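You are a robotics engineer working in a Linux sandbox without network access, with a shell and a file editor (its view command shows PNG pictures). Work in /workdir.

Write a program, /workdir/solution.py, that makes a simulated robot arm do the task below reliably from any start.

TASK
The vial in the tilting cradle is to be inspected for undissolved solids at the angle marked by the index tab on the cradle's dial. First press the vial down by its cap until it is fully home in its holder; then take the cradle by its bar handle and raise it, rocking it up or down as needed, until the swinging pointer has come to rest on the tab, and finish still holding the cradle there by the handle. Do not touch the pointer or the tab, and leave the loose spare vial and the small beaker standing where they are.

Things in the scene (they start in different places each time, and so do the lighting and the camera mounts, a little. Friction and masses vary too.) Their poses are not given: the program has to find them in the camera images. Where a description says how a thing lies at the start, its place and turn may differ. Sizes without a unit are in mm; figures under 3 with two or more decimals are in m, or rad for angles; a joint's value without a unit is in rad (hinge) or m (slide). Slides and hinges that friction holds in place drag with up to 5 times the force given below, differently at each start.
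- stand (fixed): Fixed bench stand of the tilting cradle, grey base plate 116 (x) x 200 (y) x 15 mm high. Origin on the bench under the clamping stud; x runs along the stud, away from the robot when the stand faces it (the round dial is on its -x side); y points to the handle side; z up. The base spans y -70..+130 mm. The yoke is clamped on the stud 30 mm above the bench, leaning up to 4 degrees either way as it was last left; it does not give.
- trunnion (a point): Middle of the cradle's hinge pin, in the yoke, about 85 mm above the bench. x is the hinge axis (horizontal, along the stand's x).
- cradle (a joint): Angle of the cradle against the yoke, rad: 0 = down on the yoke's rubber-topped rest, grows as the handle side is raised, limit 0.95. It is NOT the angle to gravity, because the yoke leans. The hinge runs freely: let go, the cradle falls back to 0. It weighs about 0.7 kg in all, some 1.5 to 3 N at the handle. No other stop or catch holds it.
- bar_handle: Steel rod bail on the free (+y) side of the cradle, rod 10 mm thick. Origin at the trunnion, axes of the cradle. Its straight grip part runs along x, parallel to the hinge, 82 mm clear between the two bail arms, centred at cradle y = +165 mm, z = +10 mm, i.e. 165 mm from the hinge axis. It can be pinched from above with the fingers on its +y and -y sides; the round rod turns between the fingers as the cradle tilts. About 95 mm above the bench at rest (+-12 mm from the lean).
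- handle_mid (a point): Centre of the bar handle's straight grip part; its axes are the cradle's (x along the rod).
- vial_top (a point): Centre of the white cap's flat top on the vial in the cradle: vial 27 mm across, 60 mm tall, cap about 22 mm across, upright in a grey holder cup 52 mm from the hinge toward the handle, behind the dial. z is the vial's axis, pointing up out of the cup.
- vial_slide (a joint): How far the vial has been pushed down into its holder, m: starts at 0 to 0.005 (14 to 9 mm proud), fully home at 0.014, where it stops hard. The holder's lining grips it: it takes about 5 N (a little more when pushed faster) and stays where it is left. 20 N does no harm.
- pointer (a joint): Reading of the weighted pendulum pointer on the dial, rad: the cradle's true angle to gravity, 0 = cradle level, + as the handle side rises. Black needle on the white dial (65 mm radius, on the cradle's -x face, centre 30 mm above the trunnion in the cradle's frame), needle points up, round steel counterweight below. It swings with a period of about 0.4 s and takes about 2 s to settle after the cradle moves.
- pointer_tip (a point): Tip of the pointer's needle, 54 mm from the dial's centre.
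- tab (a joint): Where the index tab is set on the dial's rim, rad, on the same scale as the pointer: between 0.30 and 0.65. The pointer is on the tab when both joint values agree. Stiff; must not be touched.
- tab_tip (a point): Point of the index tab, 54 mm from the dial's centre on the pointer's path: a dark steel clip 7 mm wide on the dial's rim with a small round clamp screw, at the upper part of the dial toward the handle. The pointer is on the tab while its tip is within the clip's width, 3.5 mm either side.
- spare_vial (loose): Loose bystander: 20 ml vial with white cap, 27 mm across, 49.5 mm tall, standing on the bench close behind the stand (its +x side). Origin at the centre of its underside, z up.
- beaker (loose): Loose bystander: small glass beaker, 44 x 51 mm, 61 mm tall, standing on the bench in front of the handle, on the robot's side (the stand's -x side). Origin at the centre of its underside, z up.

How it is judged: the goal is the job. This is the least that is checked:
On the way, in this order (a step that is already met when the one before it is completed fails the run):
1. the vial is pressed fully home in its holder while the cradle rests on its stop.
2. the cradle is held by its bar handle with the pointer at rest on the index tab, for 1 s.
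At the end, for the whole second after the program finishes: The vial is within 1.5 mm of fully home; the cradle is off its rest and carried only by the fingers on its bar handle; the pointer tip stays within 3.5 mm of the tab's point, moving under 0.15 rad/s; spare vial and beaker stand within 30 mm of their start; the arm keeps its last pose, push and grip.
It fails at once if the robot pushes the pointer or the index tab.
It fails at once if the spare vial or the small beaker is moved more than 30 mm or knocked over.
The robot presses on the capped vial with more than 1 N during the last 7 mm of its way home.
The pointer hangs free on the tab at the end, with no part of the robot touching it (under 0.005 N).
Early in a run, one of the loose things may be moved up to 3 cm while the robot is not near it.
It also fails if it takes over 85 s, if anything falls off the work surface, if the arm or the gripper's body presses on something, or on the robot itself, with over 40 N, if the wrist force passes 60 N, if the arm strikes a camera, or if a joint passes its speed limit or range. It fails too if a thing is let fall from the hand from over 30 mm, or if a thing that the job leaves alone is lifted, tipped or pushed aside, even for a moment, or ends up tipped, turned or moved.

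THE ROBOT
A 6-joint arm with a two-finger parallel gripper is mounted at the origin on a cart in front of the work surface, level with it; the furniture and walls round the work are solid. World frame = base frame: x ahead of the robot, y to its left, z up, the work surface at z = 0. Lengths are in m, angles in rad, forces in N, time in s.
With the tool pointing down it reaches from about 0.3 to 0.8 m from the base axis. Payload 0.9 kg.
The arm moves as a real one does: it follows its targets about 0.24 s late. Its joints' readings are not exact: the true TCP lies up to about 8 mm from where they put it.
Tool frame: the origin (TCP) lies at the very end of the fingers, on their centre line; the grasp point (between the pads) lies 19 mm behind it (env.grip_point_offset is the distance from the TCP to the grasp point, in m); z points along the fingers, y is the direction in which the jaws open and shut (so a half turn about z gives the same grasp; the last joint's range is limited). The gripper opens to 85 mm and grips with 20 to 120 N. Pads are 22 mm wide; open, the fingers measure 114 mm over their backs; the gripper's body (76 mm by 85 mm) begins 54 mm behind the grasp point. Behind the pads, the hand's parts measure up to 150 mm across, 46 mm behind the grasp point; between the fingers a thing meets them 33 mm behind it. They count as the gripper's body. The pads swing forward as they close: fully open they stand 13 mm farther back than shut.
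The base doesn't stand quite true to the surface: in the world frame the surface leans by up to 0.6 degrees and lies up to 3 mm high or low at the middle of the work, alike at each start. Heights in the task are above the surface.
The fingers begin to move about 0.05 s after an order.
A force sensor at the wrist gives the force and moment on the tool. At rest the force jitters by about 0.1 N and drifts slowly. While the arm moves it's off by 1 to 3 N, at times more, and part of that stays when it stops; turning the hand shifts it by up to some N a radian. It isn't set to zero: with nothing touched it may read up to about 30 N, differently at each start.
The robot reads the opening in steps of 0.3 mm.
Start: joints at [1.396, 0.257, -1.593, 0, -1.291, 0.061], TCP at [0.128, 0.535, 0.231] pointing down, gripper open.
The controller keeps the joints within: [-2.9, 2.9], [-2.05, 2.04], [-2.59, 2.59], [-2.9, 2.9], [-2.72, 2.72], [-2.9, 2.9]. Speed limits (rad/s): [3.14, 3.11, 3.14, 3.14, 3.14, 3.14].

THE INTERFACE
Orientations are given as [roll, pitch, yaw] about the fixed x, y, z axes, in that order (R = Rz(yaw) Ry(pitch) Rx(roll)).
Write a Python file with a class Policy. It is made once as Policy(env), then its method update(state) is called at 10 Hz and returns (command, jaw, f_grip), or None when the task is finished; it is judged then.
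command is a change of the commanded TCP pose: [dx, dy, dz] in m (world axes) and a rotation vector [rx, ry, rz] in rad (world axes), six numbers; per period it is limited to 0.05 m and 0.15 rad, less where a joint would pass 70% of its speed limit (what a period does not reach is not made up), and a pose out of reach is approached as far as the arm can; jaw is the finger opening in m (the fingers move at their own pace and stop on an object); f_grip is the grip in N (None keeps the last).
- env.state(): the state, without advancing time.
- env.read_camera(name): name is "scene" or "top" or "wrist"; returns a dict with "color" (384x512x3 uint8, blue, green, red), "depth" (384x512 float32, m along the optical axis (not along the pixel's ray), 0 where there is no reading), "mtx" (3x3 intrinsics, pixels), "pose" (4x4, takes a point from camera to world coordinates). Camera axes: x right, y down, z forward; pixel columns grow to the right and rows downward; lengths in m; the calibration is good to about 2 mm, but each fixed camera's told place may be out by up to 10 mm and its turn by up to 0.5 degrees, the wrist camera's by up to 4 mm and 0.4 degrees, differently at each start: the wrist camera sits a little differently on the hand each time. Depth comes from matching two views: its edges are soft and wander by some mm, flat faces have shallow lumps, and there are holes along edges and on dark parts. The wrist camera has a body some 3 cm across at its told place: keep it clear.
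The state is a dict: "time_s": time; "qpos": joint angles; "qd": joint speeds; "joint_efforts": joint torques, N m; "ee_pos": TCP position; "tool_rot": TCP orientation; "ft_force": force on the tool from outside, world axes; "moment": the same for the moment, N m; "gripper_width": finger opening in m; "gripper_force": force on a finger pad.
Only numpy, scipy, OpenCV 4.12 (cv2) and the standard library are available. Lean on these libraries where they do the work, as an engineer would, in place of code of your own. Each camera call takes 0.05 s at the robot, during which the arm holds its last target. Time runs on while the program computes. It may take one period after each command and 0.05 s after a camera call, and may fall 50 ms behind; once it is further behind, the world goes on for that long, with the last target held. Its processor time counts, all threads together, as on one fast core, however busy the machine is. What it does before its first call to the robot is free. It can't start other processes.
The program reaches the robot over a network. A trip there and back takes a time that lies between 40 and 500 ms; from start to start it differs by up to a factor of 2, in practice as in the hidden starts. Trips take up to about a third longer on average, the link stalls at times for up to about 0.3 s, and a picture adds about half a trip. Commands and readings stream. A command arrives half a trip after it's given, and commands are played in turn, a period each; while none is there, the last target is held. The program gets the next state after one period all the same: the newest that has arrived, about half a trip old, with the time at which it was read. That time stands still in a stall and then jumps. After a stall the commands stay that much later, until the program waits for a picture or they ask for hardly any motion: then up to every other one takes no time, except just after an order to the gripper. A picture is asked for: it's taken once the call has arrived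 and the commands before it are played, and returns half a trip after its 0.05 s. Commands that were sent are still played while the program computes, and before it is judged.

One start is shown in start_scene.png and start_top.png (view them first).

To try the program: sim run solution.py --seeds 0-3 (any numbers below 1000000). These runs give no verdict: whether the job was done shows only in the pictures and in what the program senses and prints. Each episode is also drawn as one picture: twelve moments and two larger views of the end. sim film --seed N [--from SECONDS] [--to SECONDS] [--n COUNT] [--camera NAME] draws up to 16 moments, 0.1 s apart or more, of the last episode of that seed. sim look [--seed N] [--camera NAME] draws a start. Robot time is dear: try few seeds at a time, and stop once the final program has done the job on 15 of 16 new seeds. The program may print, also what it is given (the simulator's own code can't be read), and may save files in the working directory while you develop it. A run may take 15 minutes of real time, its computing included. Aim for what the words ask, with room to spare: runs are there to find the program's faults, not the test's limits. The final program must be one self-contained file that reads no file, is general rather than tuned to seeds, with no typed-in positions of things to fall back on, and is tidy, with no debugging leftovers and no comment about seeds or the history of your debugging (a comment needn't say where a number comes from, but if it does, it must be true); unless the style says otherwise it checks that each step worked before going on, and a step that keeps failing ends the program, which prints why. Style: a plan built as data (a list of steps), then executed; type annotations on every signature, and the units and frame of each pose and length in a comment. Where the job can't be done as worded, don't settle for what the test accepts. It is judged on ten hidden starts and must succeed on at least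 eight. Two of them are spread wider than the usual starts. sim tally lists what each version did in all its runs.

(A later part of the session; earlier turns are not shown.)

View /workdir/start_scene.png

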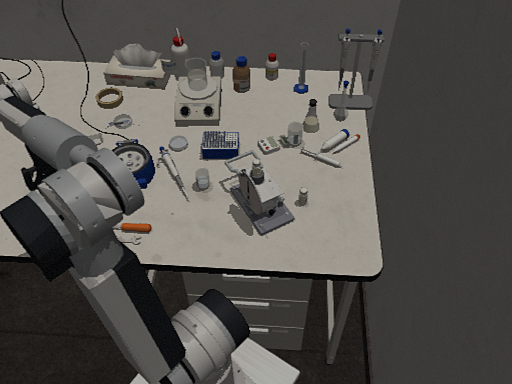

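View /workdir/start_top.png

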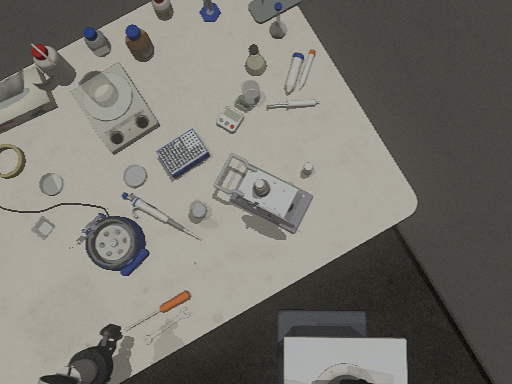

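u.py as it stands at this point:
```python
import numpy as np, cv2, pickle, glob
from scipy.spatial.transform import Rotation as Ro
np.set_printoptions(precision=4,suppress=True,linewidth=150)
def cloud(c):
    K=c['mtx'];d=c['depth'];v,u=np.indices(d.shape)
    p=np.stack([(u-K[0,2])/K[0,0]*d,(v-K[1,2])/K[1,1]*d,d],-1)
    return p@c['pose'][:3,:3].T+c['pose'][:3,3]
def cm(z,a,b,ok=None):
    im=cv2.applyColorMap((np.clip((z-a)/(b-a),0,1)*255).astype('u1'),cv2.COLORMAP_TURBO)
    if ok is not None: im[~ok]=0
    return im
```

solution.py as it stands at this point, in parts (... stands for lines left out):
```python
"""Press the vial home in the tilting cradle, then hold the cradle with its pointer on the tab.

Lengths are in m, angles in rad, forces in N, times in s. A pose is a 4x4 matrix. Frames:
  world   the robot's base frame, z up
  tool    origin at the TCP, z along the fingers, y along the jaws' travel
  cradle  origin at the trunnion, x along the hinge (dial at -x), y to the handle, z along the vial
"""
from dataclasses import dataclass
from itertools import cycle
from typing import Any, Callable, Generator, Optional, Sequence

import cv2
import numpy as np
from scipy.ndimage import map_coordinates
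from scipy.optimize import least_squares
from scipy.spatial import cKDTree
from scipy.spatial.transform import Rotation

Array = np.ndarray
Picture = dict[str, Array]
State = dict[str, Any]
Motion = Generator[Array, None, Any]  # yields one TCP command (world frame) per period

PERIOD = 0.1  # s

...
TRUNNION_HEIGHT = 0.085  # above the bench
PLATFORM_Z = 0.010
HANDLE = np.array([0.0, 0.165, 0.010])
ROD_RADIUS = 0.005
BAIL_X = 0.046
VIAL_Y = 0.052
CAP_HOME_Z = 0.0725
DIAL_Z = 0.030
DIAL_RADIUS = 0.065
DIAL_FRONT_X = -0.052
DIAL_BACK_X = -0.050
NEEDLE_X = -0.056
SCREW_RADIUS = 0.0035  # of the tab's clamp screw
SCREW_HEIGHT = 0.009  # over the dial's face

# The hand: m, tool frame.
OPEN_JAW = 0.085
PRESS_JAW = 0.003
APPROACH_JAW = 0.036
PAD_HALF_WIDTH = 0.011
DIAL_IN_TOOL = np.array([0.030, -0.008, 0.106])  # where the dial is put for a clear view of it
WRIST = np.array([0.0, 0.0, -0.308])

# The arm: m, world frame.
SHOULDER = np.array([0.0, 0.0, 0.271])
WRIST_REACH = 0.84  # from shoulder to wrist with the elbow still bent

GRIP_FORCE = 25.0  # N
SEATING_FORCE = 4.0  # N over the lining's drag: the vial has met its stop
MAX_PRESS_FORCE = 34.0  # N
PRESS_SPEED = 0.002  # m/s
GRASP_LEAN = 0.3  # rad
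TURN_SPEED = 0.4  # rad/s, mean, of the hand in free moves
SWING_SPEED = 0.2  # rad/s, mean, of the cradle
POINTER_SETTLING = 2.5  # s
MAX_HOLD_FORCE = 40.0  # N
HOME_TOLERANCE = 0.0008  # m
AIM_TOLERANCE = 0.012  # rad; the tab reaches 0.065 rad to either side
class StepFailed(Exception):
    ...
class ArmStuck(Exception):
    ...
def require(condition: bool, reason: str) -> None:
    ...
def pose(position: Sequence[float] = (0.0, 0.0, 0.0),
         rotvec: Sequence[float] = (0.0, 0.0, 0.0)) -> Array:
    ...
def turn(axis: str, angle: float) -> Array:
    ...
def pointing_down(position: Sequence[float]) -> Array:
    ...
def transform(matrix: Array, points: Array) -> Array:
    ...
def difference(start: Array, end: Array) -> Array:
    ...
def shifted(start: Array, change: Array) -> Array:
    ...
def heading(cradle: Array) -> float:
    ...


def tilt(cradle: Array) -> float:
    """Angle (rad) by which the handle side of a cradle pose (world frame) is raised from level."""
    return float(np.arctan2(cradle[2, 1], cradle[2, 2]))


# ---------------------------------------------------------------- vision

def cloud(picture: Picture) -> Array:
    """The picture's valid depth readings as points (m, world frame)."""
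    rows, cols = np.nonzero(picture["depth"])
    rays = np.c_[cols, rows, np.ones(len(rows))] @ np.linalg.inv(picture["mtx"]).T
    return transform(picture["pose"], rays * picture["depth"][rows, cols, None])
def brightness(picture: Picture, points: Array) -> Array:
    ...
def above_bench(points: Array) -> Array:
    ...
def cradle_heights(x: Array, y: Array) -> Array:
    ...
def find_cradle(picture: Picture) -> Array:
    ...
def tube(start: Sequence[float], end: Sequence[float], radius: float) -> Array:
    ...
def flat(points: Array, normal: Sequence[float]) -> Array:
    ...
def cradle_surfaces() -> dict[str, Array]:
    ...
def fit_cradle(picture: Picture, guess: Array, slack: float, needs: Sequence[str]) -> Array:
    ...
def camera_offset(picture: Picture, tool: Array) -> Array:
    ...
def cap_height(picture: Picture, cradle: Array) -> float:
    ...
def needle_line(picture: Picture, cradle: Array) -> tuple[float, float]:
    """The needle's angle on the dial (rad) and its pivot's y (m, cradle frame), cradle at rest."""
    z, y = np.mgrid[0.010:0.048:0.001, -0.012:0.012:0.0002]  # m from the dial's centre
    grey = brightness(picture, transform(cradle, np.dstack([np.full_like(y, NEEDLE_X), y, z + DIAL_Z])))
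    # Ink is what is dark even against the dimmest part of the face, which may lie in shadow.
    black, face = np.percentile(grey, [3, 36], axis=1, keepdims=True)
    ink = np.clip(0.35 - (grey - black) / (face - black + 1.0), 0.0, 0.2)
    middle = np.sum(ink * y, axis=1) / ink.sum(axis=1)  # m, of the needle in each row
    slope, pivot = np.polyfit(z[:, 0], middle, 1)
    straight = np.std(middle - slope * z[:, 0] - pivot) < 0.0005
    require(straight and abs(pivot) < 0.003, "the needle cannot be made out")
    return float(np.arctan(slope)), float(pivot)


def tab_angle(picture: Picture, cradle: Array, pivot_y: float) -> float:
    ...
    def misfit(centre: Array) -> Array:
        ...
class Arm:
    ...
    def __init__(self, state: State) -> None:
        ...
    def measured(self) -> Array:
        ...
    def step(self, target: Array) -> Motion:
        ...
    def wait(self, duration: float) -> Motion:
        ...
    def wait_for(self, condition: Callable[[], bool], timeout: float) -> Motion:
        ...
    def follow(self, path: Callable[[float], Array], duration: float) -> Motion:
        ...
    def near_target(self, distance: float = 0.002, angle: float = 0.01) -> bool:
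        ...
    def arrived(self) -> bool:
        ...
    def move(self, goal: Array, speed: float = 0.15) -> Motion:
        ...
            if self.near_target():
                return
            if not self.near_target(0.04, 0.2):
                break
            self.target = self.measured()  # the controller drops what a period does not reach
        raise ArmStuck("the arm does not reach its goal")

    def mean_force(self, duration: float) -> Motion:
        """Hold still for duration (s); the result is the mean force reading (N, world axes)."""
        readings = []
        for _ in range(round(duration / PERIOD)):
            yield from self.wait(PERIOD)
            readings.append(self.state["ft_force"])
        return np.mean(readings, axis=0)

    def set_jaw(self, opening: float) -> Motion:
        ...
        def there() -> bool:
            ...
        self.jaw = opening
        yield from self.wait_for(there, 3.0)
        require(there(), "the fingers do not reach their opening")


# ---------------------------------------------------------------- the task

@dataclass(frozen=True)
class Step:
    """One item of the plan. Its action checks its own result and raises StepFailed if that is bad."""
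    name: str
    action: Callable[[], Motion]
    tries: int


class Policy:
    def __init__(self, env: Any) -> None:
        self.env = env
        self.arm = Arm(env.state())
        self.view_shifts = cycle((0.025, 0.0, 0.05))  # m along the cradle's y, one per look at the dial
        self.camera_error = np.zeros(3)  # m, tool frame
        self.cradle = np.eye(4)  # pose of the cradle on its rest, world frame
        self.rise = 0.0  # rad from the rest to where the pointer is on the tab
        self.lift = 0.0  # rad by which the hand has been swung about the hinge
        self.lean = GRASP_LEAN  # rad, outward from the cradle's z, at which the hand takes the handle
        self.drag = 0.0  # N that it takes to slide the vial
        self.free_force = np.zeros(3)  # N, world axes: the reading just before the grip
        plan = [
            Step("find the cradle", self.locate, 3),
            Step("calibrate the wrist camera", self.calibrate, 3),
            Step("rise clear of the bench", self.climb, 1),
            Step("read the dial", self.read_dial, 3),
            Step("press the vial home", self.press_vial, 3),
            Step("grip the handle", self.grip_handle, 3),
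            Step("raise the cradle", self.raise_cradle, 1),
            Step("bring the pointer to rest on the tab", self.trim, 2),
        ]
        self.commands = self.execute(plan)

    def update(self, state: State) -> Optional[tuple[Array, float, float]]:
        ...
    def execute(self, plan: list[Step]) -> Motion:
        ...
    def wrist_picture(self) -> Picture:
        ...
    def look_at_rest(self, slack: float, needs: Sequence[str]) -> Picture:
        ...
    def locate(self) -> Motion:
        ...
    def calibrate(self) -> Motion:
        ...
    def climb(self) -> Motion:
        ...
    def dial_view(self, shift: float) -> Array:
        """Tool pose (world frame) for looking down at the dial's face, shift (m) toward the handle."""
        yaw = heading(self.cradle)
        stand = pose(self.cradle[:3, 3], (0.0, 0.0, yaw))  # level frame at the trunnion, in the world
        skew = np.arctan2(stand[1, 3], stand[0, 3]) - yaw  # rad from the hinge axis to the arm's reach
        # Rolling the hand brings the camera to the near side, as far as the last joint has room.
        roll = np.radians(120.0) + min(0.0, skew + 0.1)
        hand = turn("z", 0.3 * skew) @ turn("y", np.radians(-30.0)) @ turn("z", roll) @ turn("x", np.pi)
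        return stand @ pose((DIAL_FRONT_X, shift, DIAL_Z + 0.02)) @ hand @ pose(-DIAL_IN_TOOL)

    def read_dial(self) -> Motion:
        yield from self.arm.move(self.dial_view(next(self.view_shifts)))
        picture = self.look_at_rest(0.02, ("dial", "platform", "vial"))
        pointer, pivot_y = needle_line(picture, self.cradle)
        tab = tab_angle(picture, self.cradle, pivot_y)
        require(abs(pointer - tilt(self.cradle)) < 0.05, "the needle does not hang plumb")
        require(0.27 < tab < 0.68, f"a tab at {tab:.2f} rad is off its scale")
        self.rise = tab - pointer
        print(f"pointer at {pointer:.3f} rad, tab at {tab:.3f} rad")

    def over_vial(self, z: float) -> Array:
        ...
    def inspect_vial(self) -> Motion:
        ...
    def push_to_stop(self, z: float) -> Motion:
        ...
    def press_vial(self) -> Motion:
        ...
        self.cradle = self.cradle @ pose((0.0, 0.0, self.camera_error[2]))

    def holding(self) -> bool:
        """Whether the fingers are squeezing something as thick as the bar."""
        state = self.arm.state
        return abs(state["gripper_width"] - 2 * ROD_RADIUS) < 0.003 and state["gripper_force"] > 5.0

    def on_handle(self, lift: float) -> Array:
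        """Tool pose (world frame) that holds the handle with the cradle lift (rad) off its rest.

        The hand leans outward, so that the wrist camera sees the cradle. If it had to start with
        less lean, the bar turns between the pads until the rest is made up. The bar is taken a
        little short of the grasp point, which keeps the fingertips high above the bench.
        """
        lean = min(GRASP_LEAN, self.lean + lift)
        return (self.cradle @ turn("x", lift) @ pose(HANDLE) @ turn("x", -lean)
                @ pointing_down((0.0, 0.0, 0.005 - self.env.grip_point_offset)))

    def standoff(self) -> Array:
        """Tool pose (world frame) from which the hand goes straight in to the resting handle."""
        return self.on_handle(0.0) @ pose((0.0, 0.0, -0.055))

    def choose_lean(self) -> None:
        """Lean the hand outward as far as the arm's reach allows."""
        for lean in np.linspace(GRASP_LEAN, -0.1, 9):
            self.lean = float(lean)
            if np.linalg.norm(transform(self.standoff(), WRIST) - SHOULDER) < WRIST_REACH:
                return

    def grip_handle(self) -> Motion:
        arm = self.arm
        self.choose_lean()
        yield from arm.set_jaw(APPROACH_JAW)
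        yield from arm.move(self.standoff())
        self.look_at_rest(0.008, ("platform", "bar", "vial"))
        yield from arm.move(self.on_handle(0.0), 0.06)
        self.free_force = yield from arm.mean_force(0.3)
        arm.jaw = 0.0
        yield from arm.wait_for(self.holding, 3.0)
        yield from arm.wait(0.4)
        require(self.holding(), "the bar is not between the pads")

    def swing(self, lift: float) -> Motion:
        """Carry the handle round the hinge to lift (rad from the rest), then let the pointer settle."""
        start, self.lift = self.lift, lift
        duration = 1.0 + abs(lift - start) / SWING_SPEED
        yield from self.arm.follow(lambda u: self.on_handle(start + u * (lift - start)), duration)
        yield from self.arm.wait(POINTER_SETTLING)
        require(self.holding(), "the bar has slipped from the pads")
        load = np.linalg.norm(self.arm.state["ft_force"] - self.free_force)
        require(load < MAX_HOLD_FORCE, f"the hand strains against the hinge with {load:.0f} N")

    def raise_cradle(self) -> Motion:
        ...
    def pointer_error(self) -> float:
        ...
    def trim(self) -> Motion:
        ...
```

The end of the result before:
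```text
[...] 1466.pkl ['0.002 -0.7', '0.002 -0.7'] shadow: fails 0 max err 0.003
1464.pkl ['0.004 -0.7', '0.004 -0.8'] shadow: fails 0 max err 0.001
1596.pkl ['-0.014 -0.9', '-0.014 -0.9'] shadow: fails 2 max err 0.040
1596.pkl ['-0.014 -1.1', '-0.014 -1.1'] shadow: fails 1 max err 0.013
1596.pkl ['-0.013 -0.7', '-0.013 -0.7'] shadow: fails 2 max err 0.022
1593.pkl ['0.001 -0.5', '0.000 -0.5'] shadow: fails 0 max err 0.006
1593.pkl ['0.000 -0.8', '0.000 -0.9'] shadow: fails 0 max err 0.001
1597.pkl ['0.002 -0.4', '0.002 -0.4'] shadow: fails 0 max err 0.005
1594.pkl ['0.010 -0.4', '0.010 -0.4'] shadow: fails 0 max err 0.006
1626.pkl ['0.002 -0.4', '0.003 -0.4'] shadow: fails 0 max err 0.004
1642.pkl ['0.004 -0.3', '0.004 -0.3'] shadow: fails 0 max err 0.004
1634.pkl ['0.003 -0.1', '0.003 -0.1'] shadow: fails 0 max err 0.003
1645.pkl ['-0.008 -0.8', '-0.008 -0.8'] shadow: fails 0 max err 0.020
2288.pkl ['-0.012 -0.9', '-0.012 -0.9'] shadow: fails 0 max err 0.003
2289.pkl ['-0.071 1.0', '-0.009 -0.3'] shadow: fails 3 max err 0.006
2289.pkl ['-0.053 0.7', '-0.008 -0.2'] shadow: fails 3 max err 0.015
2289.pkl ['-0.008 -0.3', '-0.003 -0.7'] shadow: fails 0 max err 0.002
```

```bash
cd /workdir; python3 - <<'E'
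s=open('solution.py').read()
def rep(a,b):
    global s
    assert s.count(a)==1,a
    s=s.replace(a,b)
rep('slope, pivot = np.polyfit(z[:, 0], middle, 1)','slope, pivot = siegelslopes(middle, z[:, 0])')
rep('straight = np.std(middle - slope * z[:, 0] - pivot) < 0.0005','straight = np.percentile(np.abs(middle - slope * z[:, 0] - pivot), 70) < 0.0003')
rep('import Rotation\n','import Rotation\nfrom scipy.stats import siegelslopes\n')
rep('tilt(self.cradle)) < 0.05,','tilt(self.cradle)) < 0.04,')
open('solution.py','w').write(s)
from u import *
import solution as S
for f in sorted(glob.glob('d/r_*')+glob.glob('d/old/r_*')):
    d=pickle.load(open(f,'rb'))
    for n,c,tg,cr,_ in d['pics'][2:5]:
        if tg[2,2]<-.9: continue
        c=dict(c);c['pose']=S.pose(-tg[:3,:3]@d['cam'])@c['pose'];T=S.fit_cradle(c,cr,.02,[]);p,y=S.needle_line(c,T)
        rng=np.random.default_rng(0);e=[];nf=0
        for k in range(20):
            v,u=np.indices((384,512));a=rng.uniform(0,6.3);m=((u-rng.uniform(210,280))*np.cos(a)+(v-rng.uniform(130,190))*np.sin(a))>0
            c2=dict(c);c2['color']=(c['color']*np.where(m,.5,1)[...,None]).astype('u1')
            try:e.append(S.needle_line(c2,T)[0]-p)
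            except S.StepFailed:nf+=1
        print(f[-8:],'%.3f'%(p-S.tilt(T)),'shadow: fails',nf,'max err %.3f'%abs(np.array(e)).max())
E
sim run solution.py --seeds 111,115
```

```text
1390.pkl 0.005 shadow: fails 0 max err 0.001
1389.pkl 0.008 shadow: fails 0 max err 0.006
1466.pkl 0.002 shadow: fails 0 max err 0.004
1464.pkl 0.004 shadow: fails 0 max err 0.002
1596.pkl -0.014 shadow: fails 4 max err 0.004
1596.pkl -0.014 shadow: fails 1 max err 0.004
1596.pkl -0.013 shadow: fails 1 max err 0.003
1593.pkl 0.001 shadow: fails 0 max err 0.007
1593.pkl 0.001 shadow: fails 0 max err 0.003
1597.pkl 0.002 shadow: fails 0 max err 0.005
1594.pkl 0.010 shadow: fails 0 max err 0.006
1626.pkl 0.003 shadow: fails 0 max err 0.004
1642.pkl 0.004 shadow: fails 0 max err 0.003
1634.pkl 0.004 shadow: fails 0 max err 0.002
1645.pkl -0.008 shadow: fails 0 max err 0.016
2288.pkl -0.013 shadow: fails 0 max err 0.002
2289.pkl -0.008 shadow: fails 1 max err 0.003
2289.pkl -0.008 shadow: fails 1 max err 0.011
2289.pkl -0.003 shadow: fails 0 max err 0.002
seed 111: ran (46.45 s, 0.44 s of it while the program computed)
  peaks (forces smoothed over 0.04 s; joint_speed as a share of its limit): {'wrist_N': 20.43, 'joint_speed': 0.19}
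  printed:
    pointer at 0.031 rad, tab at 0.335 rad
    vial 10.0 mm proud before, -0.1 mm after; drag 10.8 N
    by the cradle's tilt the pointer is -0.012 rad from the tab
    by the cradle's tilt the pointer is +0.000 rad from the tab
    Done: the vial is home and the cradle is held at the tab's angle.
seed 115: ran (42.61 s, 0.38 s of it while the program computed)
  peaks (forces smoothed over 0.04 s; joint_speed as a share of its limit): {'wrist_N': 22.79, 'joint_speed': 0.24}
  printed:
    pointer at -0.073 rad, tab at 0.349 rad
    vial 10.9 mm proud before, 0.0 mm after; drag 11.9 N
    by the cradle's tilt the pointer is +0.002 rad from the tab
    Done: the vial is home and the cradle is held at the tab's angle.
seed 111 drawn, picture: /workdir/pics/film_56_111.png
seed 115 drawn, picture: /workdir/pics/film_56_115.png
2 run
```

```bash
cd /workdir; sim run solution.py --seeds 200-215 > final.txt; grep -v drawn final.txt | sed "s/peaks (.*): //; /printed/d"; python3 - <<'E'
import cv2,glob,numpy as np
ims=[cv2.resize(cv2.imread(glob.glob(f'pics/film_*_{s}.png')[0])[675:],None,fx=.42,fy=.42,interpolation=cv2.INTER_AREA) for s in range(200,216)]
cv2.imwrite('z.png',np.vstack([np.hstack(ims[i:i+4]) for i in range(0,16,4)]))
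E
```

View /workdir/z.png

```text
seed 200: ran (43.56 s, 0.42 s of it while the program computed)
  {'wrist_N': 19.51, 'joint_speed': 0.17}
    pointer at 0.006 rad, tab at 0.494 rad
    vial 11.3 mm proud before, -0.0 mm after; drag 5.8 N
    by the cradle's tilt the pointer is +0.004 rad from the tab
    Done: the vial is home and the cradle is held at the tab's angle.
seed 201: ran (50.57 s, 0.38 s of it while the program computed)
  {'wrist_N': 23.78, 'joint_speed': 0.22}
    pointer at 0.028 rad, tab at 0.489 rad
    vial 13.2 mm proud before, 0.0 mm after; drag 12.1 N
    by the cradle's tilt the pointer is -0.013 rad from the tab
    by the cradle's tilt the pointer is +0.000 rad from the tab
    Done: the vial is home and the cradle is held at the tab's angle.
seed 202: ran (45.28 s, 0.44 s of it while the program computed)
  {'wrist_N': 21.74, 'joint_speed': 0.2}
    pointer at -0.030 rad, tab at 0.464 rad
    vial 11.4 mm proud before, 0.1 mm after; drag 9.2 N
    by the cradle's tilt the pointer is -0.006 rad from the tab
    Done: the vial is home and the cradle is held at the tab's angle.
seed 203: ran (43.69 s, 0.33 s of it while the program computed)
  {'wrist_N': 18.8, 'joint_speed': 0.23}
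    pointer at -0.025 rad, tab at 0.604 rad
    vial 10.9 mm proud before, -0.1 mm after; drag 8.9 N
    by the cradle's tilt the pointer is +0.003 rad from the tab
    Done: the vial is home and the cradle is held at the tab's angle.
seed 204: stopped at 38.72 s: the force at the wrist passed 60 N (38.72 s, 0.39 s of it while the program computed)
  {'wrist_N': 60.29, 'joint_speed': 0.3}
    pointer at -0.072 rad, tab at 0.374 rad
    vial 13.7 mm proud before, -0.0 mm after; drag 12.0 N
seed 205: ran (42.46 s, 0.35 s of it while the program computed)
  {'wrist_N': 16.74, 'joint_speed': 0.24}
    pointer at -0.011 rad, tab at 0.357 rad
    vial 11.7 mm proud before, 0.0 mm after; drag 7.5 N
    by the cradle's tilt the pointer is -0.012 rad from the tab
    Done: the vial is home and the cradle is held at the tab's angle.
seed 206: ran (45.14 s, 0.4 s of it while the program computed)
  {'wrist_N': 24.21, 'joint_speed': 0.16}
    pointer at 0.057 rad, tab at 0.341 rad
    vial 9.9 mm proud before, 0.1 mm after; drag 12.0 N
    by the cradle's tilt the pointer is -0.018 rad from the tab
    by the cradle's tilt the pointer is +0.001 rad from the tab
    Done: the vial is home and the cradle is held at the tab's angle.
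seed 207: ran (44.03 s, 0.3 s of it while the program computed)
  {'wrist_N': 24.19, 'joint_speed': 0.24}
    pointer at 0.041 rad, tab at 0.471 rad
    vial 9.9 mm proud before, 0.1 mm after; drag 12.1 N
    by the cradle's tilt the pointer is +0.003 rad from the tab
    Done: the vial is home and the cradle is held at the tab's angle.
seed 208: ran (48.65 s, 0.42 s of it while the program computed)
  {'wrist_N': 21.59, 'joint_speed': 0.21}
    pointer at 0.065 rad, tab at 0.580 rad
    vial 9.8 mm proud before, 0.1 mm after; drag 12.0 N
    by the cradle's tilt the pointer is -0.017 rad from the tab
    by the cradle's tilt the pointer is -0.000 rad from the tab
    Done: the vial is home and the cradle is held at the tab's angle.
seed 209: ran (46.52 s, 0.38 s of it while the program computed)
  {'wrist_N': 21.7, 'joint_speed': 0.18}
    pointer at -0.051 rad, tab at 0.561 rad
    vial 10.2 mm proud before, -0.0 mm after; drag 12.4 N
    by the cradle's tilt the pointer is -0.009 rad from the tab
    Done: the vial is home and the cradle is held at the tab's angle.
seed 210: ran (46.15 s, 0.42 s of it while the program computed)
  {'wrist_N': 21.71, 'joint_speed': 0.18}
    pointer at -0.074 rad, tab at 0.495 rad
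    vial 12.0 mm proud before, 0.0 mm after; drag 9.3 N
    by the cradle's tilt the pointer is +0.007 rad from the tab
    Done: the vial is home and the cradle is held at the tab's angle.
seed 211: ran (44.31 s, 0.35 s of it while the program computed)
  {'wrist_N': 17.32, 'joint_speed': 0.17}
    pointer at -0.026 rad, tab at 0.650 rad
    vial 9.2 mm proud before, -0.0 mm after; drag 7.4 N
    by the cradle's tilt the pointer is -0.008 rad from the tab
    Done: the vial is home and the cradle is held at the tab's angle.
seed 212: ran (44.34 s, 0.36 s of it while the program computed)
  {'wrist_N': 24.71, 'joint_speed': 0.24}
    pointer at -0.047 rad, tab at 0.356 rad
    vial 9.0 mm proud before, -0.0 mm after; drag 11.8 N
    by the cradle's tilt the pointer is -0.007 rad from the tab
    Done: the vial is home and the cradle is held at the tab's angle.
seed 213: ran (43.37 s, 0.35 s of it while the program computed)
  {'wrist_N': 21.22, 'joint_speed': 0.19}
    pointer at -0.017 rad, tab at 0.601 rad
    vial 9.8 mm proud before, -0.0 mm after; drag 12.1 N
    by the cradle's tilt the pointer is -0.008 rad from the tab
    Done: the vial is home and the cradle is held at the tab's angle.
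seed 214: ran (41.57 s, 0.36 s of it while the program computed)
  {'wrist_N': 13.35, 'joint_speed': 0.16}
    pointer at -0.002 rad, tab at 0.592 rad
    vial 9.3 mm proud before, 0.1 mm after; drag 5.4 N
    by the cradle's tilt the pointer is -0.010 rad from the tab
    Done: the vial is home and the cradle is held at the tab's angle.
seed 215: ran (44.09 s, 0.32 s of it while the program computed)
  {'wrist_N': 23.2, 'joint_speed': 0.19}
    pointer at -0.001 rad, tab at 0.340 rad
    vial 11.6 mm proud before, -0.3 mm after; drag 12.1 N
    by the cradle's tilt the pointer is +0.001 rad from the tab
    Done: the vial is home and the cradle is held at the tab's angle.
16 run
```

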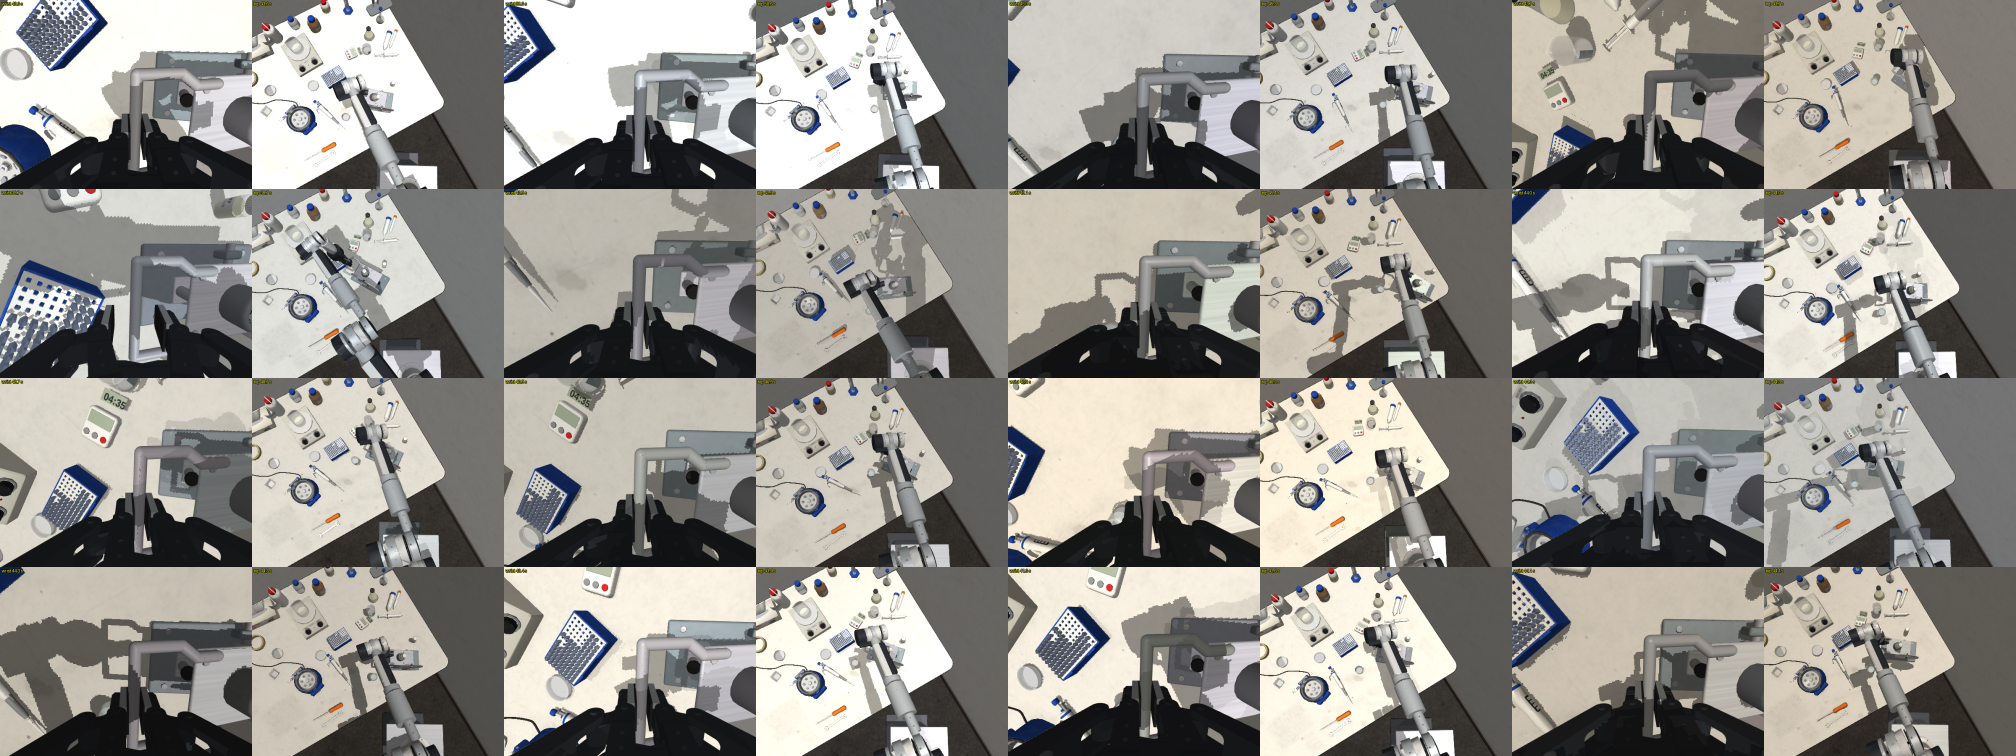

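```bash
cd /workdir; sim film --seed 204 --from 29 --to 38.7 --n 12 --camera wrist; sim film --seed 204 --from 38.6 --n 1 --camera scene; ls -t pics | head -3
```

```bash
cd /workdir; cp pics/film_*_204.png z2.png
```

View /workdir/z2.png

```text
picture: /workdir/pics/part_1_204.png
picture: /workdir/pics/part_2_204.png
part_2_204.png
part_1_204.png
film_72_215.png
```

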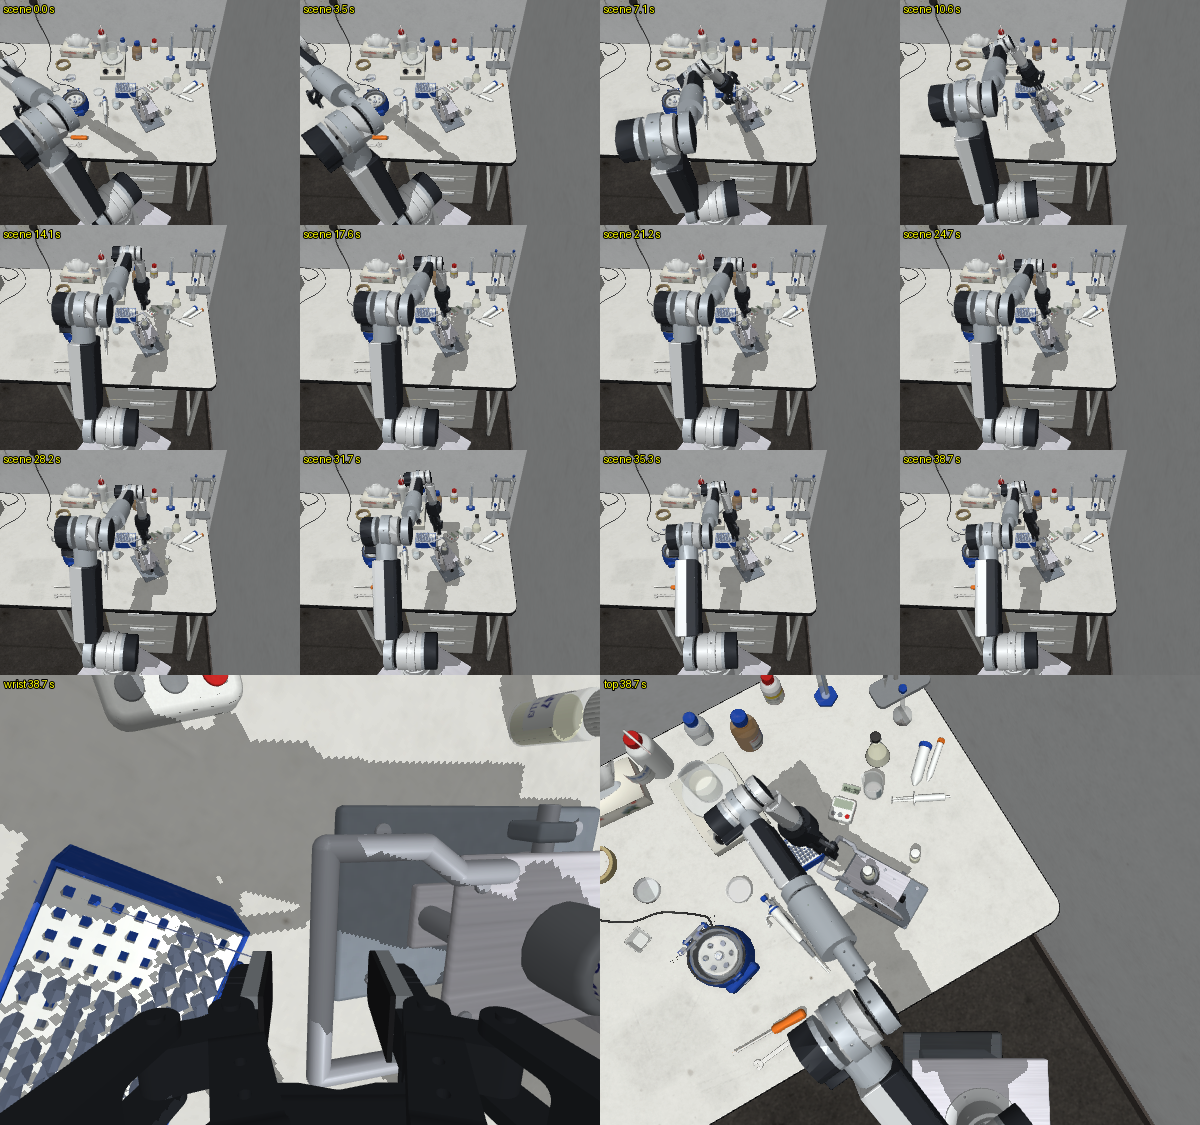

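View /workdir/pics/part_1_204.png

```bash
cd /workdir; python3 - <<'E'
from u import *
import solution as S
# height of clutter near the handle in saved wrist standoff views
for f in sorted(glob.glob('d/old/r_*')):
    d=pickle.load(open(f,'rb'))
    if not d['lift']: continue
    n,c,tg,cr,_=[p for p in d['pics'] if p[0]=='wrist'][-1 if 0 else 2]
    P=S.cloud(c);Q=S.transform(np.linalg.inv(cr),P);m=(Q[:,1]>.18)&(Q[:,1]<.3)&(abs(Q[:,0])<.1)
    if m.sum(): print(f,m.sum(),np.percentile(P[m,2],[5,90,99,99.9]))
d=pickle.load(open('d/s_1_940.pkl','rb'));P=S.above_bench(S.cloud(d['top']));m=np.hypot(P[:,0]-.6,P[:,1]-.44)<.05;print(np.percentile(P[m,2],[5,50,90,99]))
E
```

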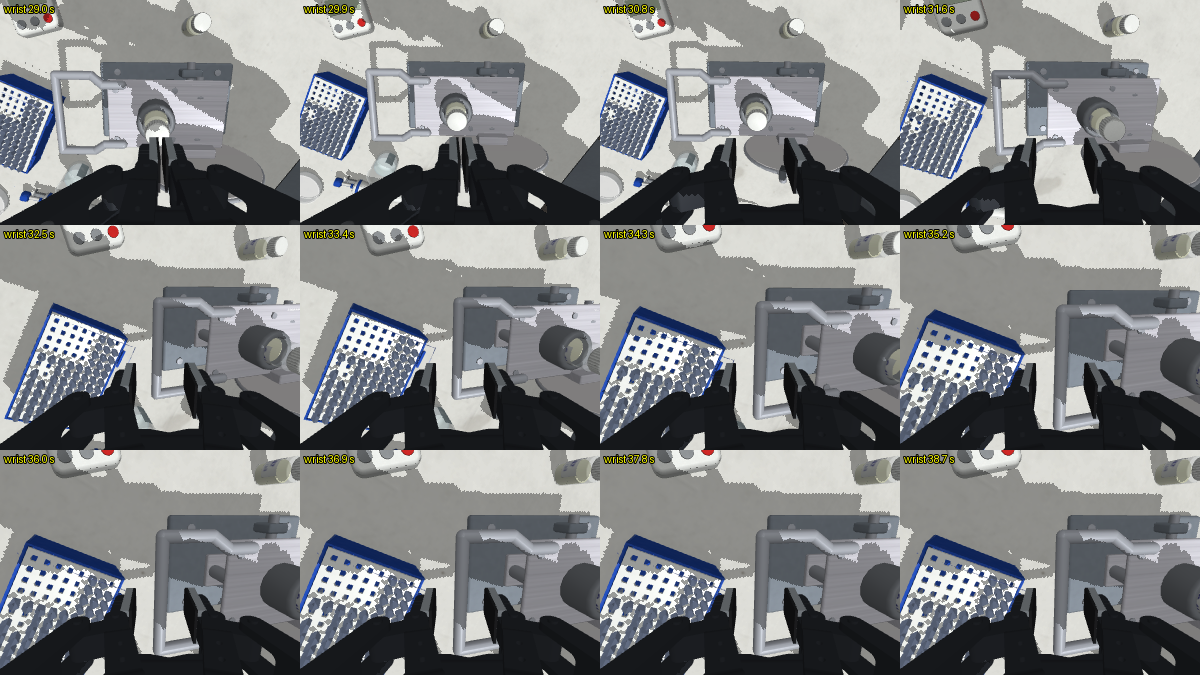

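```text
d/old/r_221473_1466.pkl 23640 [-0.0034  0.0005  0.0359  0.0571]
d/old/r_221479_1464.pkl 19435 [-0.0065 -0.0031  0.007   0.0435]
d/old/r_221643_1593.pkl 767 [-0.0029 -0.0005  0.0732  0.0959]
d/old/r_221648_1597.pkl 19746 [-0.0035  0.05    0.0522  0.0654]
d/old/r_221649_1594.pkl 21892 [-0.0051 -0.0004  0.0276  0.0585]
d/old/r_221659_1626.pkl 21435 [-0.0047  0.0234  0.0471  0.0645]
d/old/r_221697_1642.pkl 25763 [-0.0016  0.0524  0.055   0.0598]
d/old/r_221698_1634.pkl 23126 [-0.0059  0.0028  0.0391  0.0521]
d/old/r_221703_1645.pkl 25429 [-0.0027  0.0487  0.0528  0.0575]
[-0.0024  0.0442  0.0508  0.0645]
```

```bash
cd /workdir; python3 - <<'E'
s=open('solution.py').read()
def rep(a,b):
    global s
    assert s.count(a)==1,a
    s=s.replace(a,b)
a=s.index('    def move(');b=s.index('    def mean_force')
s=s[:a]+'''    def glide(self, goal: Array, speed: float) -> Motion:
        """Go straight to a tool pose (world frame), at a mean speed up to speed (m/s), and stop there."""
        start, change = self.target, difference(self.target, goal)
        duration = max(np.linalg.norm(change[:3]) / speed, np.linalg.norm(change[3:]) / TURN_SPEED, 0.6)
        yield from self.follow(lambda u: shifted(start, u * change), duration)
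        yield from self.wait_for(self.arrived, 3.0)

    def move(self, goal: Array, speed: float = 0.15) -> Motion:
        """Glide to a tool pose (world frame) and check the arrival; back out if something is in the way."""
        start, force = self.target, self.state["ft_force"]
        for _ in range(2):
            yield from self.glide(goal, speed)
            if self.near_target():
                return
            if np.linalg.norm(self.state["ft_force"] - force) > CONTACT_FORCE:
                yield from self.glide(start, speed)
                raise StepFailed("the hand has met something")
            if not self.near_target(0.04, 0.2):
                break
            self.target = self.measured()  # the controller drops what a period does not reach
        raise ArmStuck("the arm does not reach its goal")

'''+s[b:]
rep('GRIP_FORCE = 25.0  # N\n','GRIP_FORCE = 25.0  # N\nCONTACT_FORCE = 7.0  # N\n')
a=s.index('    def choose_lean');b=s.index('    def grip_handle')
s=s[:a]+'''    def choose_lean(self, most: float) -> None:
        """Lean the hand outward by up to most (rad), as far as reach and bench clutter allow."""
        for lean in np.linspace(most, -0.1, 9):
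            self.lean = float(lean)
            reach = np.linalg.norm(transform(self.standoff(), WRIST) - SHOULDER)
            clear = transform(self.on_handle(0.0), OUTER_TIP)[2] > TIP_FLOOR or self.lean <= tilt(self.cradle)
            if reach < WRIST_REACH and clear:
                return

'''+s[b:]
rep('self.choose_lean()','self.choose_lean(next(self.leans))')
rep('        self.camera_error = np.zeros','        self.leans = cycle((GRASP_LEAN, 0.05, -0.1))  # rad at most, one per try at the handle\n        self.camera_error = np.zeros')
rep('WRIST = np.array','OUTER_TIP = np.array([0.0, -APPROACH_JAW / 2 - 0.007, 0.0])  # back edge of the outer fingertip\nWRIST = np.array')
rep('with the elbow still bent\n','with the elbow still bent\nTIP_FLOOR = 0.0  # z above which the fingertips clear low clutter, clear lids included\n')
open('solution.py','w').write(s)
E
mv d/r_* d/old; cat solution.py wrap.py > dev.py; sim run dev.py --seeds 204; python3 - <<'E'
from u import *
import solution as S
d=pickle.load(open(glob.glob('d/r_*')[0],'rb'));i0=d['pics'][5][4];f0=d['log'][i0][0]['ft_force']
print('cradle',d['cradle'][:3,3])
for st,tg,cr in d['log'][i0:i0+26]:
    T=S.pose(st['ee_pos'],Ro.from_euler('xyz',st['tool_rot']).as_rotvec());print('%.2f'%st['time_s'],S.transform(T,S.OUTER_TIP)*1e3,S.transform(tg,S.OUTER_TIP)[2]*1e3//1,((st['ft_force']-f0)@cr[:3,:3]).round(1))
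E
```

```text
seed 204: ran (57.54 s, 0.48 s of it while the program computed)
  peaks (forces smoothed over 0.04 s; joint_speed as a share of its limit): {'wrist_N': 41.53, 'joint_speed': 0.29}
  printed:
    pointer at -0.073 rad, tab at 0.376 rad
    vial 13.7 mm proud before, -0.1 mm after; drag 12.2 N
    grip the handle, try 1 of 3: the hand has met something
    grip the handle, try 2 of 3: the hand has met something
    grip the handle, try 3 of 3: the hand has met something
    Giving up: could not grip the handle.
    /workdir/d/r_223006_2802.pkl yaw -28 [0.539 0.209] cam [-0.   0.2  1.4]
seed 204 drawn, picture: /workdir/pics/film_73_204.png
1 run
cradle [0.5389 0.209  0.0834]
33.69 [634.6176 388.8883 111.6436] 109.0 [0. 0. 0.]
33.79 [634.6179 388.8902 111.6403] 105.0 [-0.   0.1  0.4]
33.87 [634.6138 388.8829 111.6401] 100.0 [-0.2  0.1  0.1]
33.97 [634.6109 388.8888 111.6302] 93.0 [-0.1  0.2  0.2]
34.07 [634.5907 388.8726 111.6207] 85.0 [-0.1  0.5  0.5]
34.18 [633.851  388.2369 107.0682] 78.0 [-0.6  0.8 -0. ]
34.27 [632.316  387.0088 100.9918] 71.0 [-0.2  0.5  0.3]
34.38 [630.9474 385.859   95.9577] 65.0 [-1.   0.9  0.3]
34.45 [630.3767 384.4887  92.2851] 61.0 [-1.   0.2  0.3]
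34.58 [629.595  380.6057  84.1264] 60.0 [ 0.   0.6 -0.8]
34.67 [628.907  377.8807  78.0732] 60.0 [-0.5  0.6 -0.2]
34.79 [628.5053 375.7774  72.7745] 60.0 [-6.5  4.4 21.5]
34.88 [628.5449 375.7889  72.6506] 60.0 [-7.8  4.4 26.3]
34.98 [628.5592 375.8107  72.5078] 60.0 [-8.7  3.9 32.3]
35.08 [628.5749 375.8218  72.4241] 60.0 [-9.4  3.8 36. ]
35.16 [628.5819 375.828   72.4101] 60.0 [-9.9  3.7 37.2]
35.28 [628.5834 375.8253  72.3729] 60.0 [-10.1   3.7  38. ]
35.38 [628.5909 375.8332  72.3707] 60.0 [-10.1   3.7  38.6]
35.49 [628.593  375.8314  72.3668] 60.0 [-10.    3.4  38.8]
35.57 [628.5946 375.8325  72.3716] 60.0 [-10.1   3.5  38.6]
35.69 [628.5891 375.8344  72.3679] 60.0 [-9.9  3.6 38.8]
35.78 [628.5894 375.8311  72.3635] 60.0 [-9.9  3.7 38.8]
35.89 [628.5873 375.8356  72.3738] 60.0 [-9.9  3.7 38.9]
35.99 [628.5882 375.8348  72.3659] 60.0 [-10.    3.7  38.8]
36.08 [628.5951 375.8299  72.3715] 60.0 [-10.1   3.5  38.9]
36.16 [628.593  375.8332  72.3668] 60.0 [-10.    3.4  38.7]
```

```bash
cd /workdir; cat > ob.py <<'E'
from u import *
import solution as S
ims=[]
for f in glob.glob('d/r_*')+['d/old/r_221697_1642.pkl','d/old/r_221648_1597.pkl']:
    d=pickle.load(open(f,'rb'));n,c,tg,cr,_=d['pics'][5];c=dict(c);c['pose']=S.pose(-tg[:3,:3]@d['cam'])@c['pose'];cr=S.fit_cradle(c,cr,.008,[])
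    L=S.pose(cr[:3,3]-[0,0,.085],(0,0,S.heading(cr)));I=np.linalg.inv(L);P=S.transform(I,S.cloud(c))
    H=np.zeros((480,480));m=(abs(P[:,0])<.079)&(P[:,1]>.121)&(P[:,1]<.279)&(P[:,2]<.11)
    for a in(0,1):
      for b in(0,1):np.maximum.at(H,((240-P[m,0]*3000).astype(int)+a,((P[m,1]-.12)*3000).astype(int)+b),P[m,2]+.005)
    im=cm(H,0,.11);im[::30,::4]=255;im[::4,::30]=255
    x,y=np.mgrid[.08:-.08:-1/3000,.12:.28:1/3000][:,:480,:480];g=S.brightness(c,S.transform(L,np.dstack([x,y,0*x+.073])));g=cv2.cvtColor(g.astype('u1'),cv2.COLOR_GRAY2BGR);g[::30,::4]=(0,0,255);g[::4,::30]=(0,0,255)
    if not ims:
        t=S.transform(I,np.array([.6285,.3758,.0727]));print(t,np.median(P[P[:,2]<.01,2]));cv2.line(im,(int((t[1]-.12)*3000),207),(int((t[1]-.12)*3000),273),(0,0,255),2)
    ims.append(np.vstack([im,g]))
cv2.imwrite('z.png',np.hstack(ims))
E
python3 ob.py
```

View /workdir/z.png

```text
[-0.001   0.1889  0.0737] -0.0010407519480122723
```

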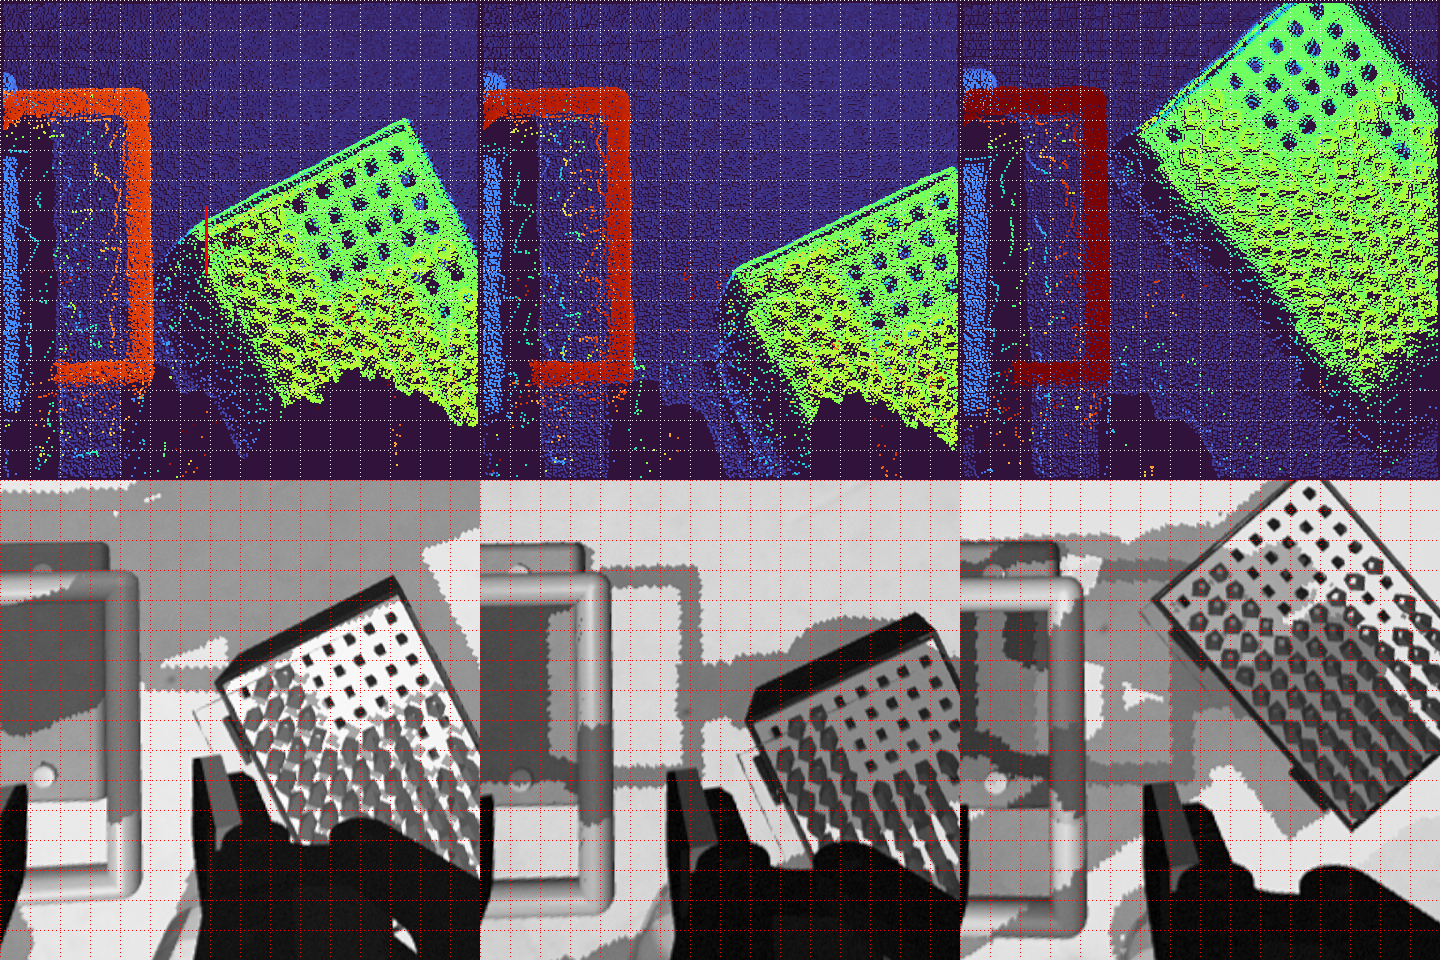

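```bash
cd /workdir; python3 - <<'E'
s=open('solution.py').read()
def rep(a,b):
    global s
    assert s.count(a)==1,a
    s=s.replace(a,b)
a=s.index('    def on_handle');b=s.index('        self.free_force = yield')
s=s[:a]+'''    def on_handle(self, grasp: Grasp, lift: float = 0.0) -> Array:
        """Tool pose (world frame) that holds the handle with the cradle lift (rad) off its rest.

        The hand leans outward, so that the wrist camera sees the cradle. If it had to start with
        less lean, the bar turns between the pads until the rest is made up.
        """
        lean = min(GRASP_LEAN, grasp.lean + lift)
        return (self.cradle @ turn("x", lift) @ pose(HANDLE) @ turn("x", -lean)
                @ pointing_down((grasp.shift, 0.0, -grasp.depth)))

    def standoff(self, grasp: Grasp) -> Array:
        """Tool pose (world frame) from which the hand goes straight in to the resting handle."""
        return self.on_handle(grasp) @ pose((0.0, 0.0, -0.055))

    def clutter(self, picture: Picture) -> Array:
        """Points (m, stand frame) of things that stand on the bench beyond the handle."""
        points = transform(np.linalg.inv(stand_pose(self.cradle)), cloud(picture))
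        _, y, z = points.T
        return points[(y > HANDLE[1] + 0.009) & (y < HANDLE[1] + 0.07) & (z > 0.03) & (z < 0.095)]

    def choose_grasp(self, clutter: Array, margin: float) -> Grasp:
        """The first grasp within reach whose outer finger stays margin (m) from the clutter."""
        reachable = [grasp for grasp in GRASPS
                     if np.linalg.norm(transform(self.standoff(grasp), WRIST) - SHOULDER) < WRIST_REACH]
        require(len(reachable) > 0, "the handle is out of reach")
        to_stand = np.linalg.inv(stand_pose(self.cradle))
        tips = [transform(to_stand @ self.on_handle(grasp), OUTER_TIP) for grasp in reachable]  # m, stand frame
        for grasp, (x, y, z) in zip(reachable, tips):
            y += max(0.0, (LID_HEIGHT - z) * np.tan(grasp.lean - tilt(self.cradle)))  # on its way in
            below = (np.abs(clutter[:, 0] - x) < PAD_HALF_WIDTH + margin) & (clutter[:, 1] < y + margin)
            if z > LID_HEIGHT or below.sum() < 25:
                return grasp
        return reachable[int(np.argmax([tip[2] for tip in tips]))]

    def grip_handle(self) -> Motion:
        arm = self.arm
        yield from arm.set_jaw(APPROACH_JAW)
        first_choice = self.choose_grasp(np.empty((0, 3)), 0.0)
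        yield from arm.move(self.standoff(first_choice))
        picture = self.look_at_rest(0.008, ("platform", "bar", "vial"))
        self.grasp = self.choose_grasp(self.clutter(picture), next(self.margins))
        if self.grasp != first_choice:
            print(f"clutter by the handle: taking it with {self.grasp}")
            yield from arm.move(self.standoff(self.grasp))
        yield from arm.move(self.on_handle(self.grasp), 0.04)
'''+s[b:]
rep('self.on_handle(start + u * (lift - start)), duration)','self.on_handle(self.grasp, start + u * (lift - start)),\n                                   duration)')
rep('''        self.leans = cycle((GRASP_LEAN, 0.05, -0.1))  # rad at most, one per try at the handle
''','''        self.margins = cycle((0.006, 0.015, 0.04))  # m to the clutter, one per try at the handle
''')
rep('''        self.lean = GRASP_LEAN  # rad, outward from the cradle's z, at which the hand takes the handle
''','''        self.grasp = GRASPS[0]
''')
rep('''class Policy:''','''@dataclass(frozen=True)
class Grasp:
    """A way to take the handle, in the cradle frame."""
    depth: float  # m that the fingertips reach past the bar's axis
    lean: float  # rad that the hand leans outward from z
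    shift: float  # m along the bar from its middle


GRASPS = [Grasp(*choice) for choice in  # best first
          product((0.014, 0.009), (GRASP_LEAN, 0.2, 0.1, 0.0, -0.1), (0.0, 0.016, -0.016))]


class Policy:''')
rep('import cycle','import cycle, product')
rep('TIP_FLOOR = 0.0  # z above which the fingertips clear low clutter, clear lids included\n','')
rep('GRIP_FORCE = 25.0','LID_HEIGHT = 0.078  # m above the bench: clutter counts as this high, since depth misses clear lids\nGRIP_FORCE = 25.0')
rep('APPROACH_JAW = 0.036','APPROACH_JAW = 0.024')
rep('''# ---------------------------------------------------------------- vision''','''def stand_pose(cradle: Array) -> Array:
    """Pose (world frame) of the stand frame under a cradle pose (world frame)."""
    return pose(cradle[:3, 3] - (0.0, 0.0, TRUNNION_HEIGHT), (0.0, 0.0, heading(cradle)))


# ---------------------------------------------------------------- vision''')
rep('z along the vial\n','z along the vial\n  stand   origin on the bench under the trunnion, x along the hinge, z up\n')
rep('''        yaw = heading(self.cradle)
        stand = pose(self.cradle[:3, 3], (0.0, 0.0, yaw))  # level frame at the trunnion, in the world
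        skew = np.arctan2(stand[1, 3], stand[0, 3]) - yaw  # rad from the hinge axis to the arm's reach
''','''        stand = stand_pose(self.cradle)
        skew = np.arctan2(stand[1, 3], stand[0, 3]) - heading(stand)  # rad from the hinge to the arm's reach
''')
rep('''        return stand @ pose((DIAL_FRONT_X, shift, DIAL_Z + 0.02)) @ hand''','''        aim = (DIAL_FRONT_X, shift, TRUNNION_HEIGHT + DIAL_Z + 0.02)  # m, stand frame
        return stand @ pose(aim) @ hand''')
rep('''        tips = [transform(to_stand @ self.on_handle(grasp), OUTER_TIP) for grasp in reachable]  # m, stand frame
''','''        # The outer fingertip of each grasp: m, stand frame.
        tips = [transform(to_stand @ self.on_handle(grasp), OUTER_TIP) for grasp in reachable]
''')
open('solution.py','w').write(s)
E
awk 'length>112' solution.py; sim run solution.py --seeds 204,1,12,8
```

```text
seed 204: ran (47.65 s, 0.41 s of it while the program computed)
  peaks (forces smoothed over 0.04 s; joint_speed as a share of its limit): {'wrist_N': 21.92, 'joint_speed': 0.3}
  printed:
    pointer at -0.072 rad, tab at 0.374 rad
    vial 13.7 mm proud before, -0.0 mm after; drag 12.1 N
    clutter by the handle: taking it with Grasp(depth=0.009, lean=-0.1, shift=-0.016)
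    by the cradle's tilt the pointer is -0.012 rad from the tab
    Done: the vial is home and the cradle is held at the tab's angle.
seed 1: ran (43.44 s, 0.38 s of it while the program computed)
  peaks (forces smoothed over 0.04 s; joint_speed as a share of its limit): {'wrist_N': 21.9, 'joint_speed': 0.18}
  printed:
    pointer at -0.028 rad, tab at 0.453 rad
    vial 9.9 mm proud before, 0.0 mm after; drag 12.1 N
    by the cradle's tilt the pointer is +0.003 rad from the tab
    Done: the vial is home and the cradle is held at the tab's angle.
seed 12: ran (44.77 s, 0.47 s of it while the program computed)
  peaks (forces smoothed over 0.04 s; joint_speed as a share of its limit): {'wrist_N': 19.22, 'joint_speed': 0.27}
  printed:
    pointer at -0.025 rad, tab at 0.390 rad
    vial 10.7 mm proud before, -0.1 mm after; drag 11.0 N
    by the cradle's tilt the pointer is +0.001 rad from the tab
    Done: the vial is home and the cradle is held at the tab's angle.
seed 8: ran (49.95 s, 0.47 s of it while the program computed)
  peaks (forces smoothed over 0.04 s; joint_speed as a share of its limit): {'wrist_N': 22.1, 'joint_speed': 0.2}
  printed:
    pointer at 0.051 rad, tab at 0.439 rad
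    vial 11.9 mm proud before, -0.0 mm after; drag 12.1 N
    by the cradle's tilt the pointer is -0.017 rad from the tab
    by the cradle's tilt the pointer is +0.000 rad from the tab
    Done: the vial is home and the cradle is held at the tab's angle.
seed 1 drawn, picture: /workdir/pics/film_77_1.png
seed 8 drawn, picture: /workdir/pics/film_77_8.png
seed 12 drawn, picture: /workdir/pics/film_77_12.png
seed 204 drawn, picture: /workdir/pics/film_77_204.png
4 run
```

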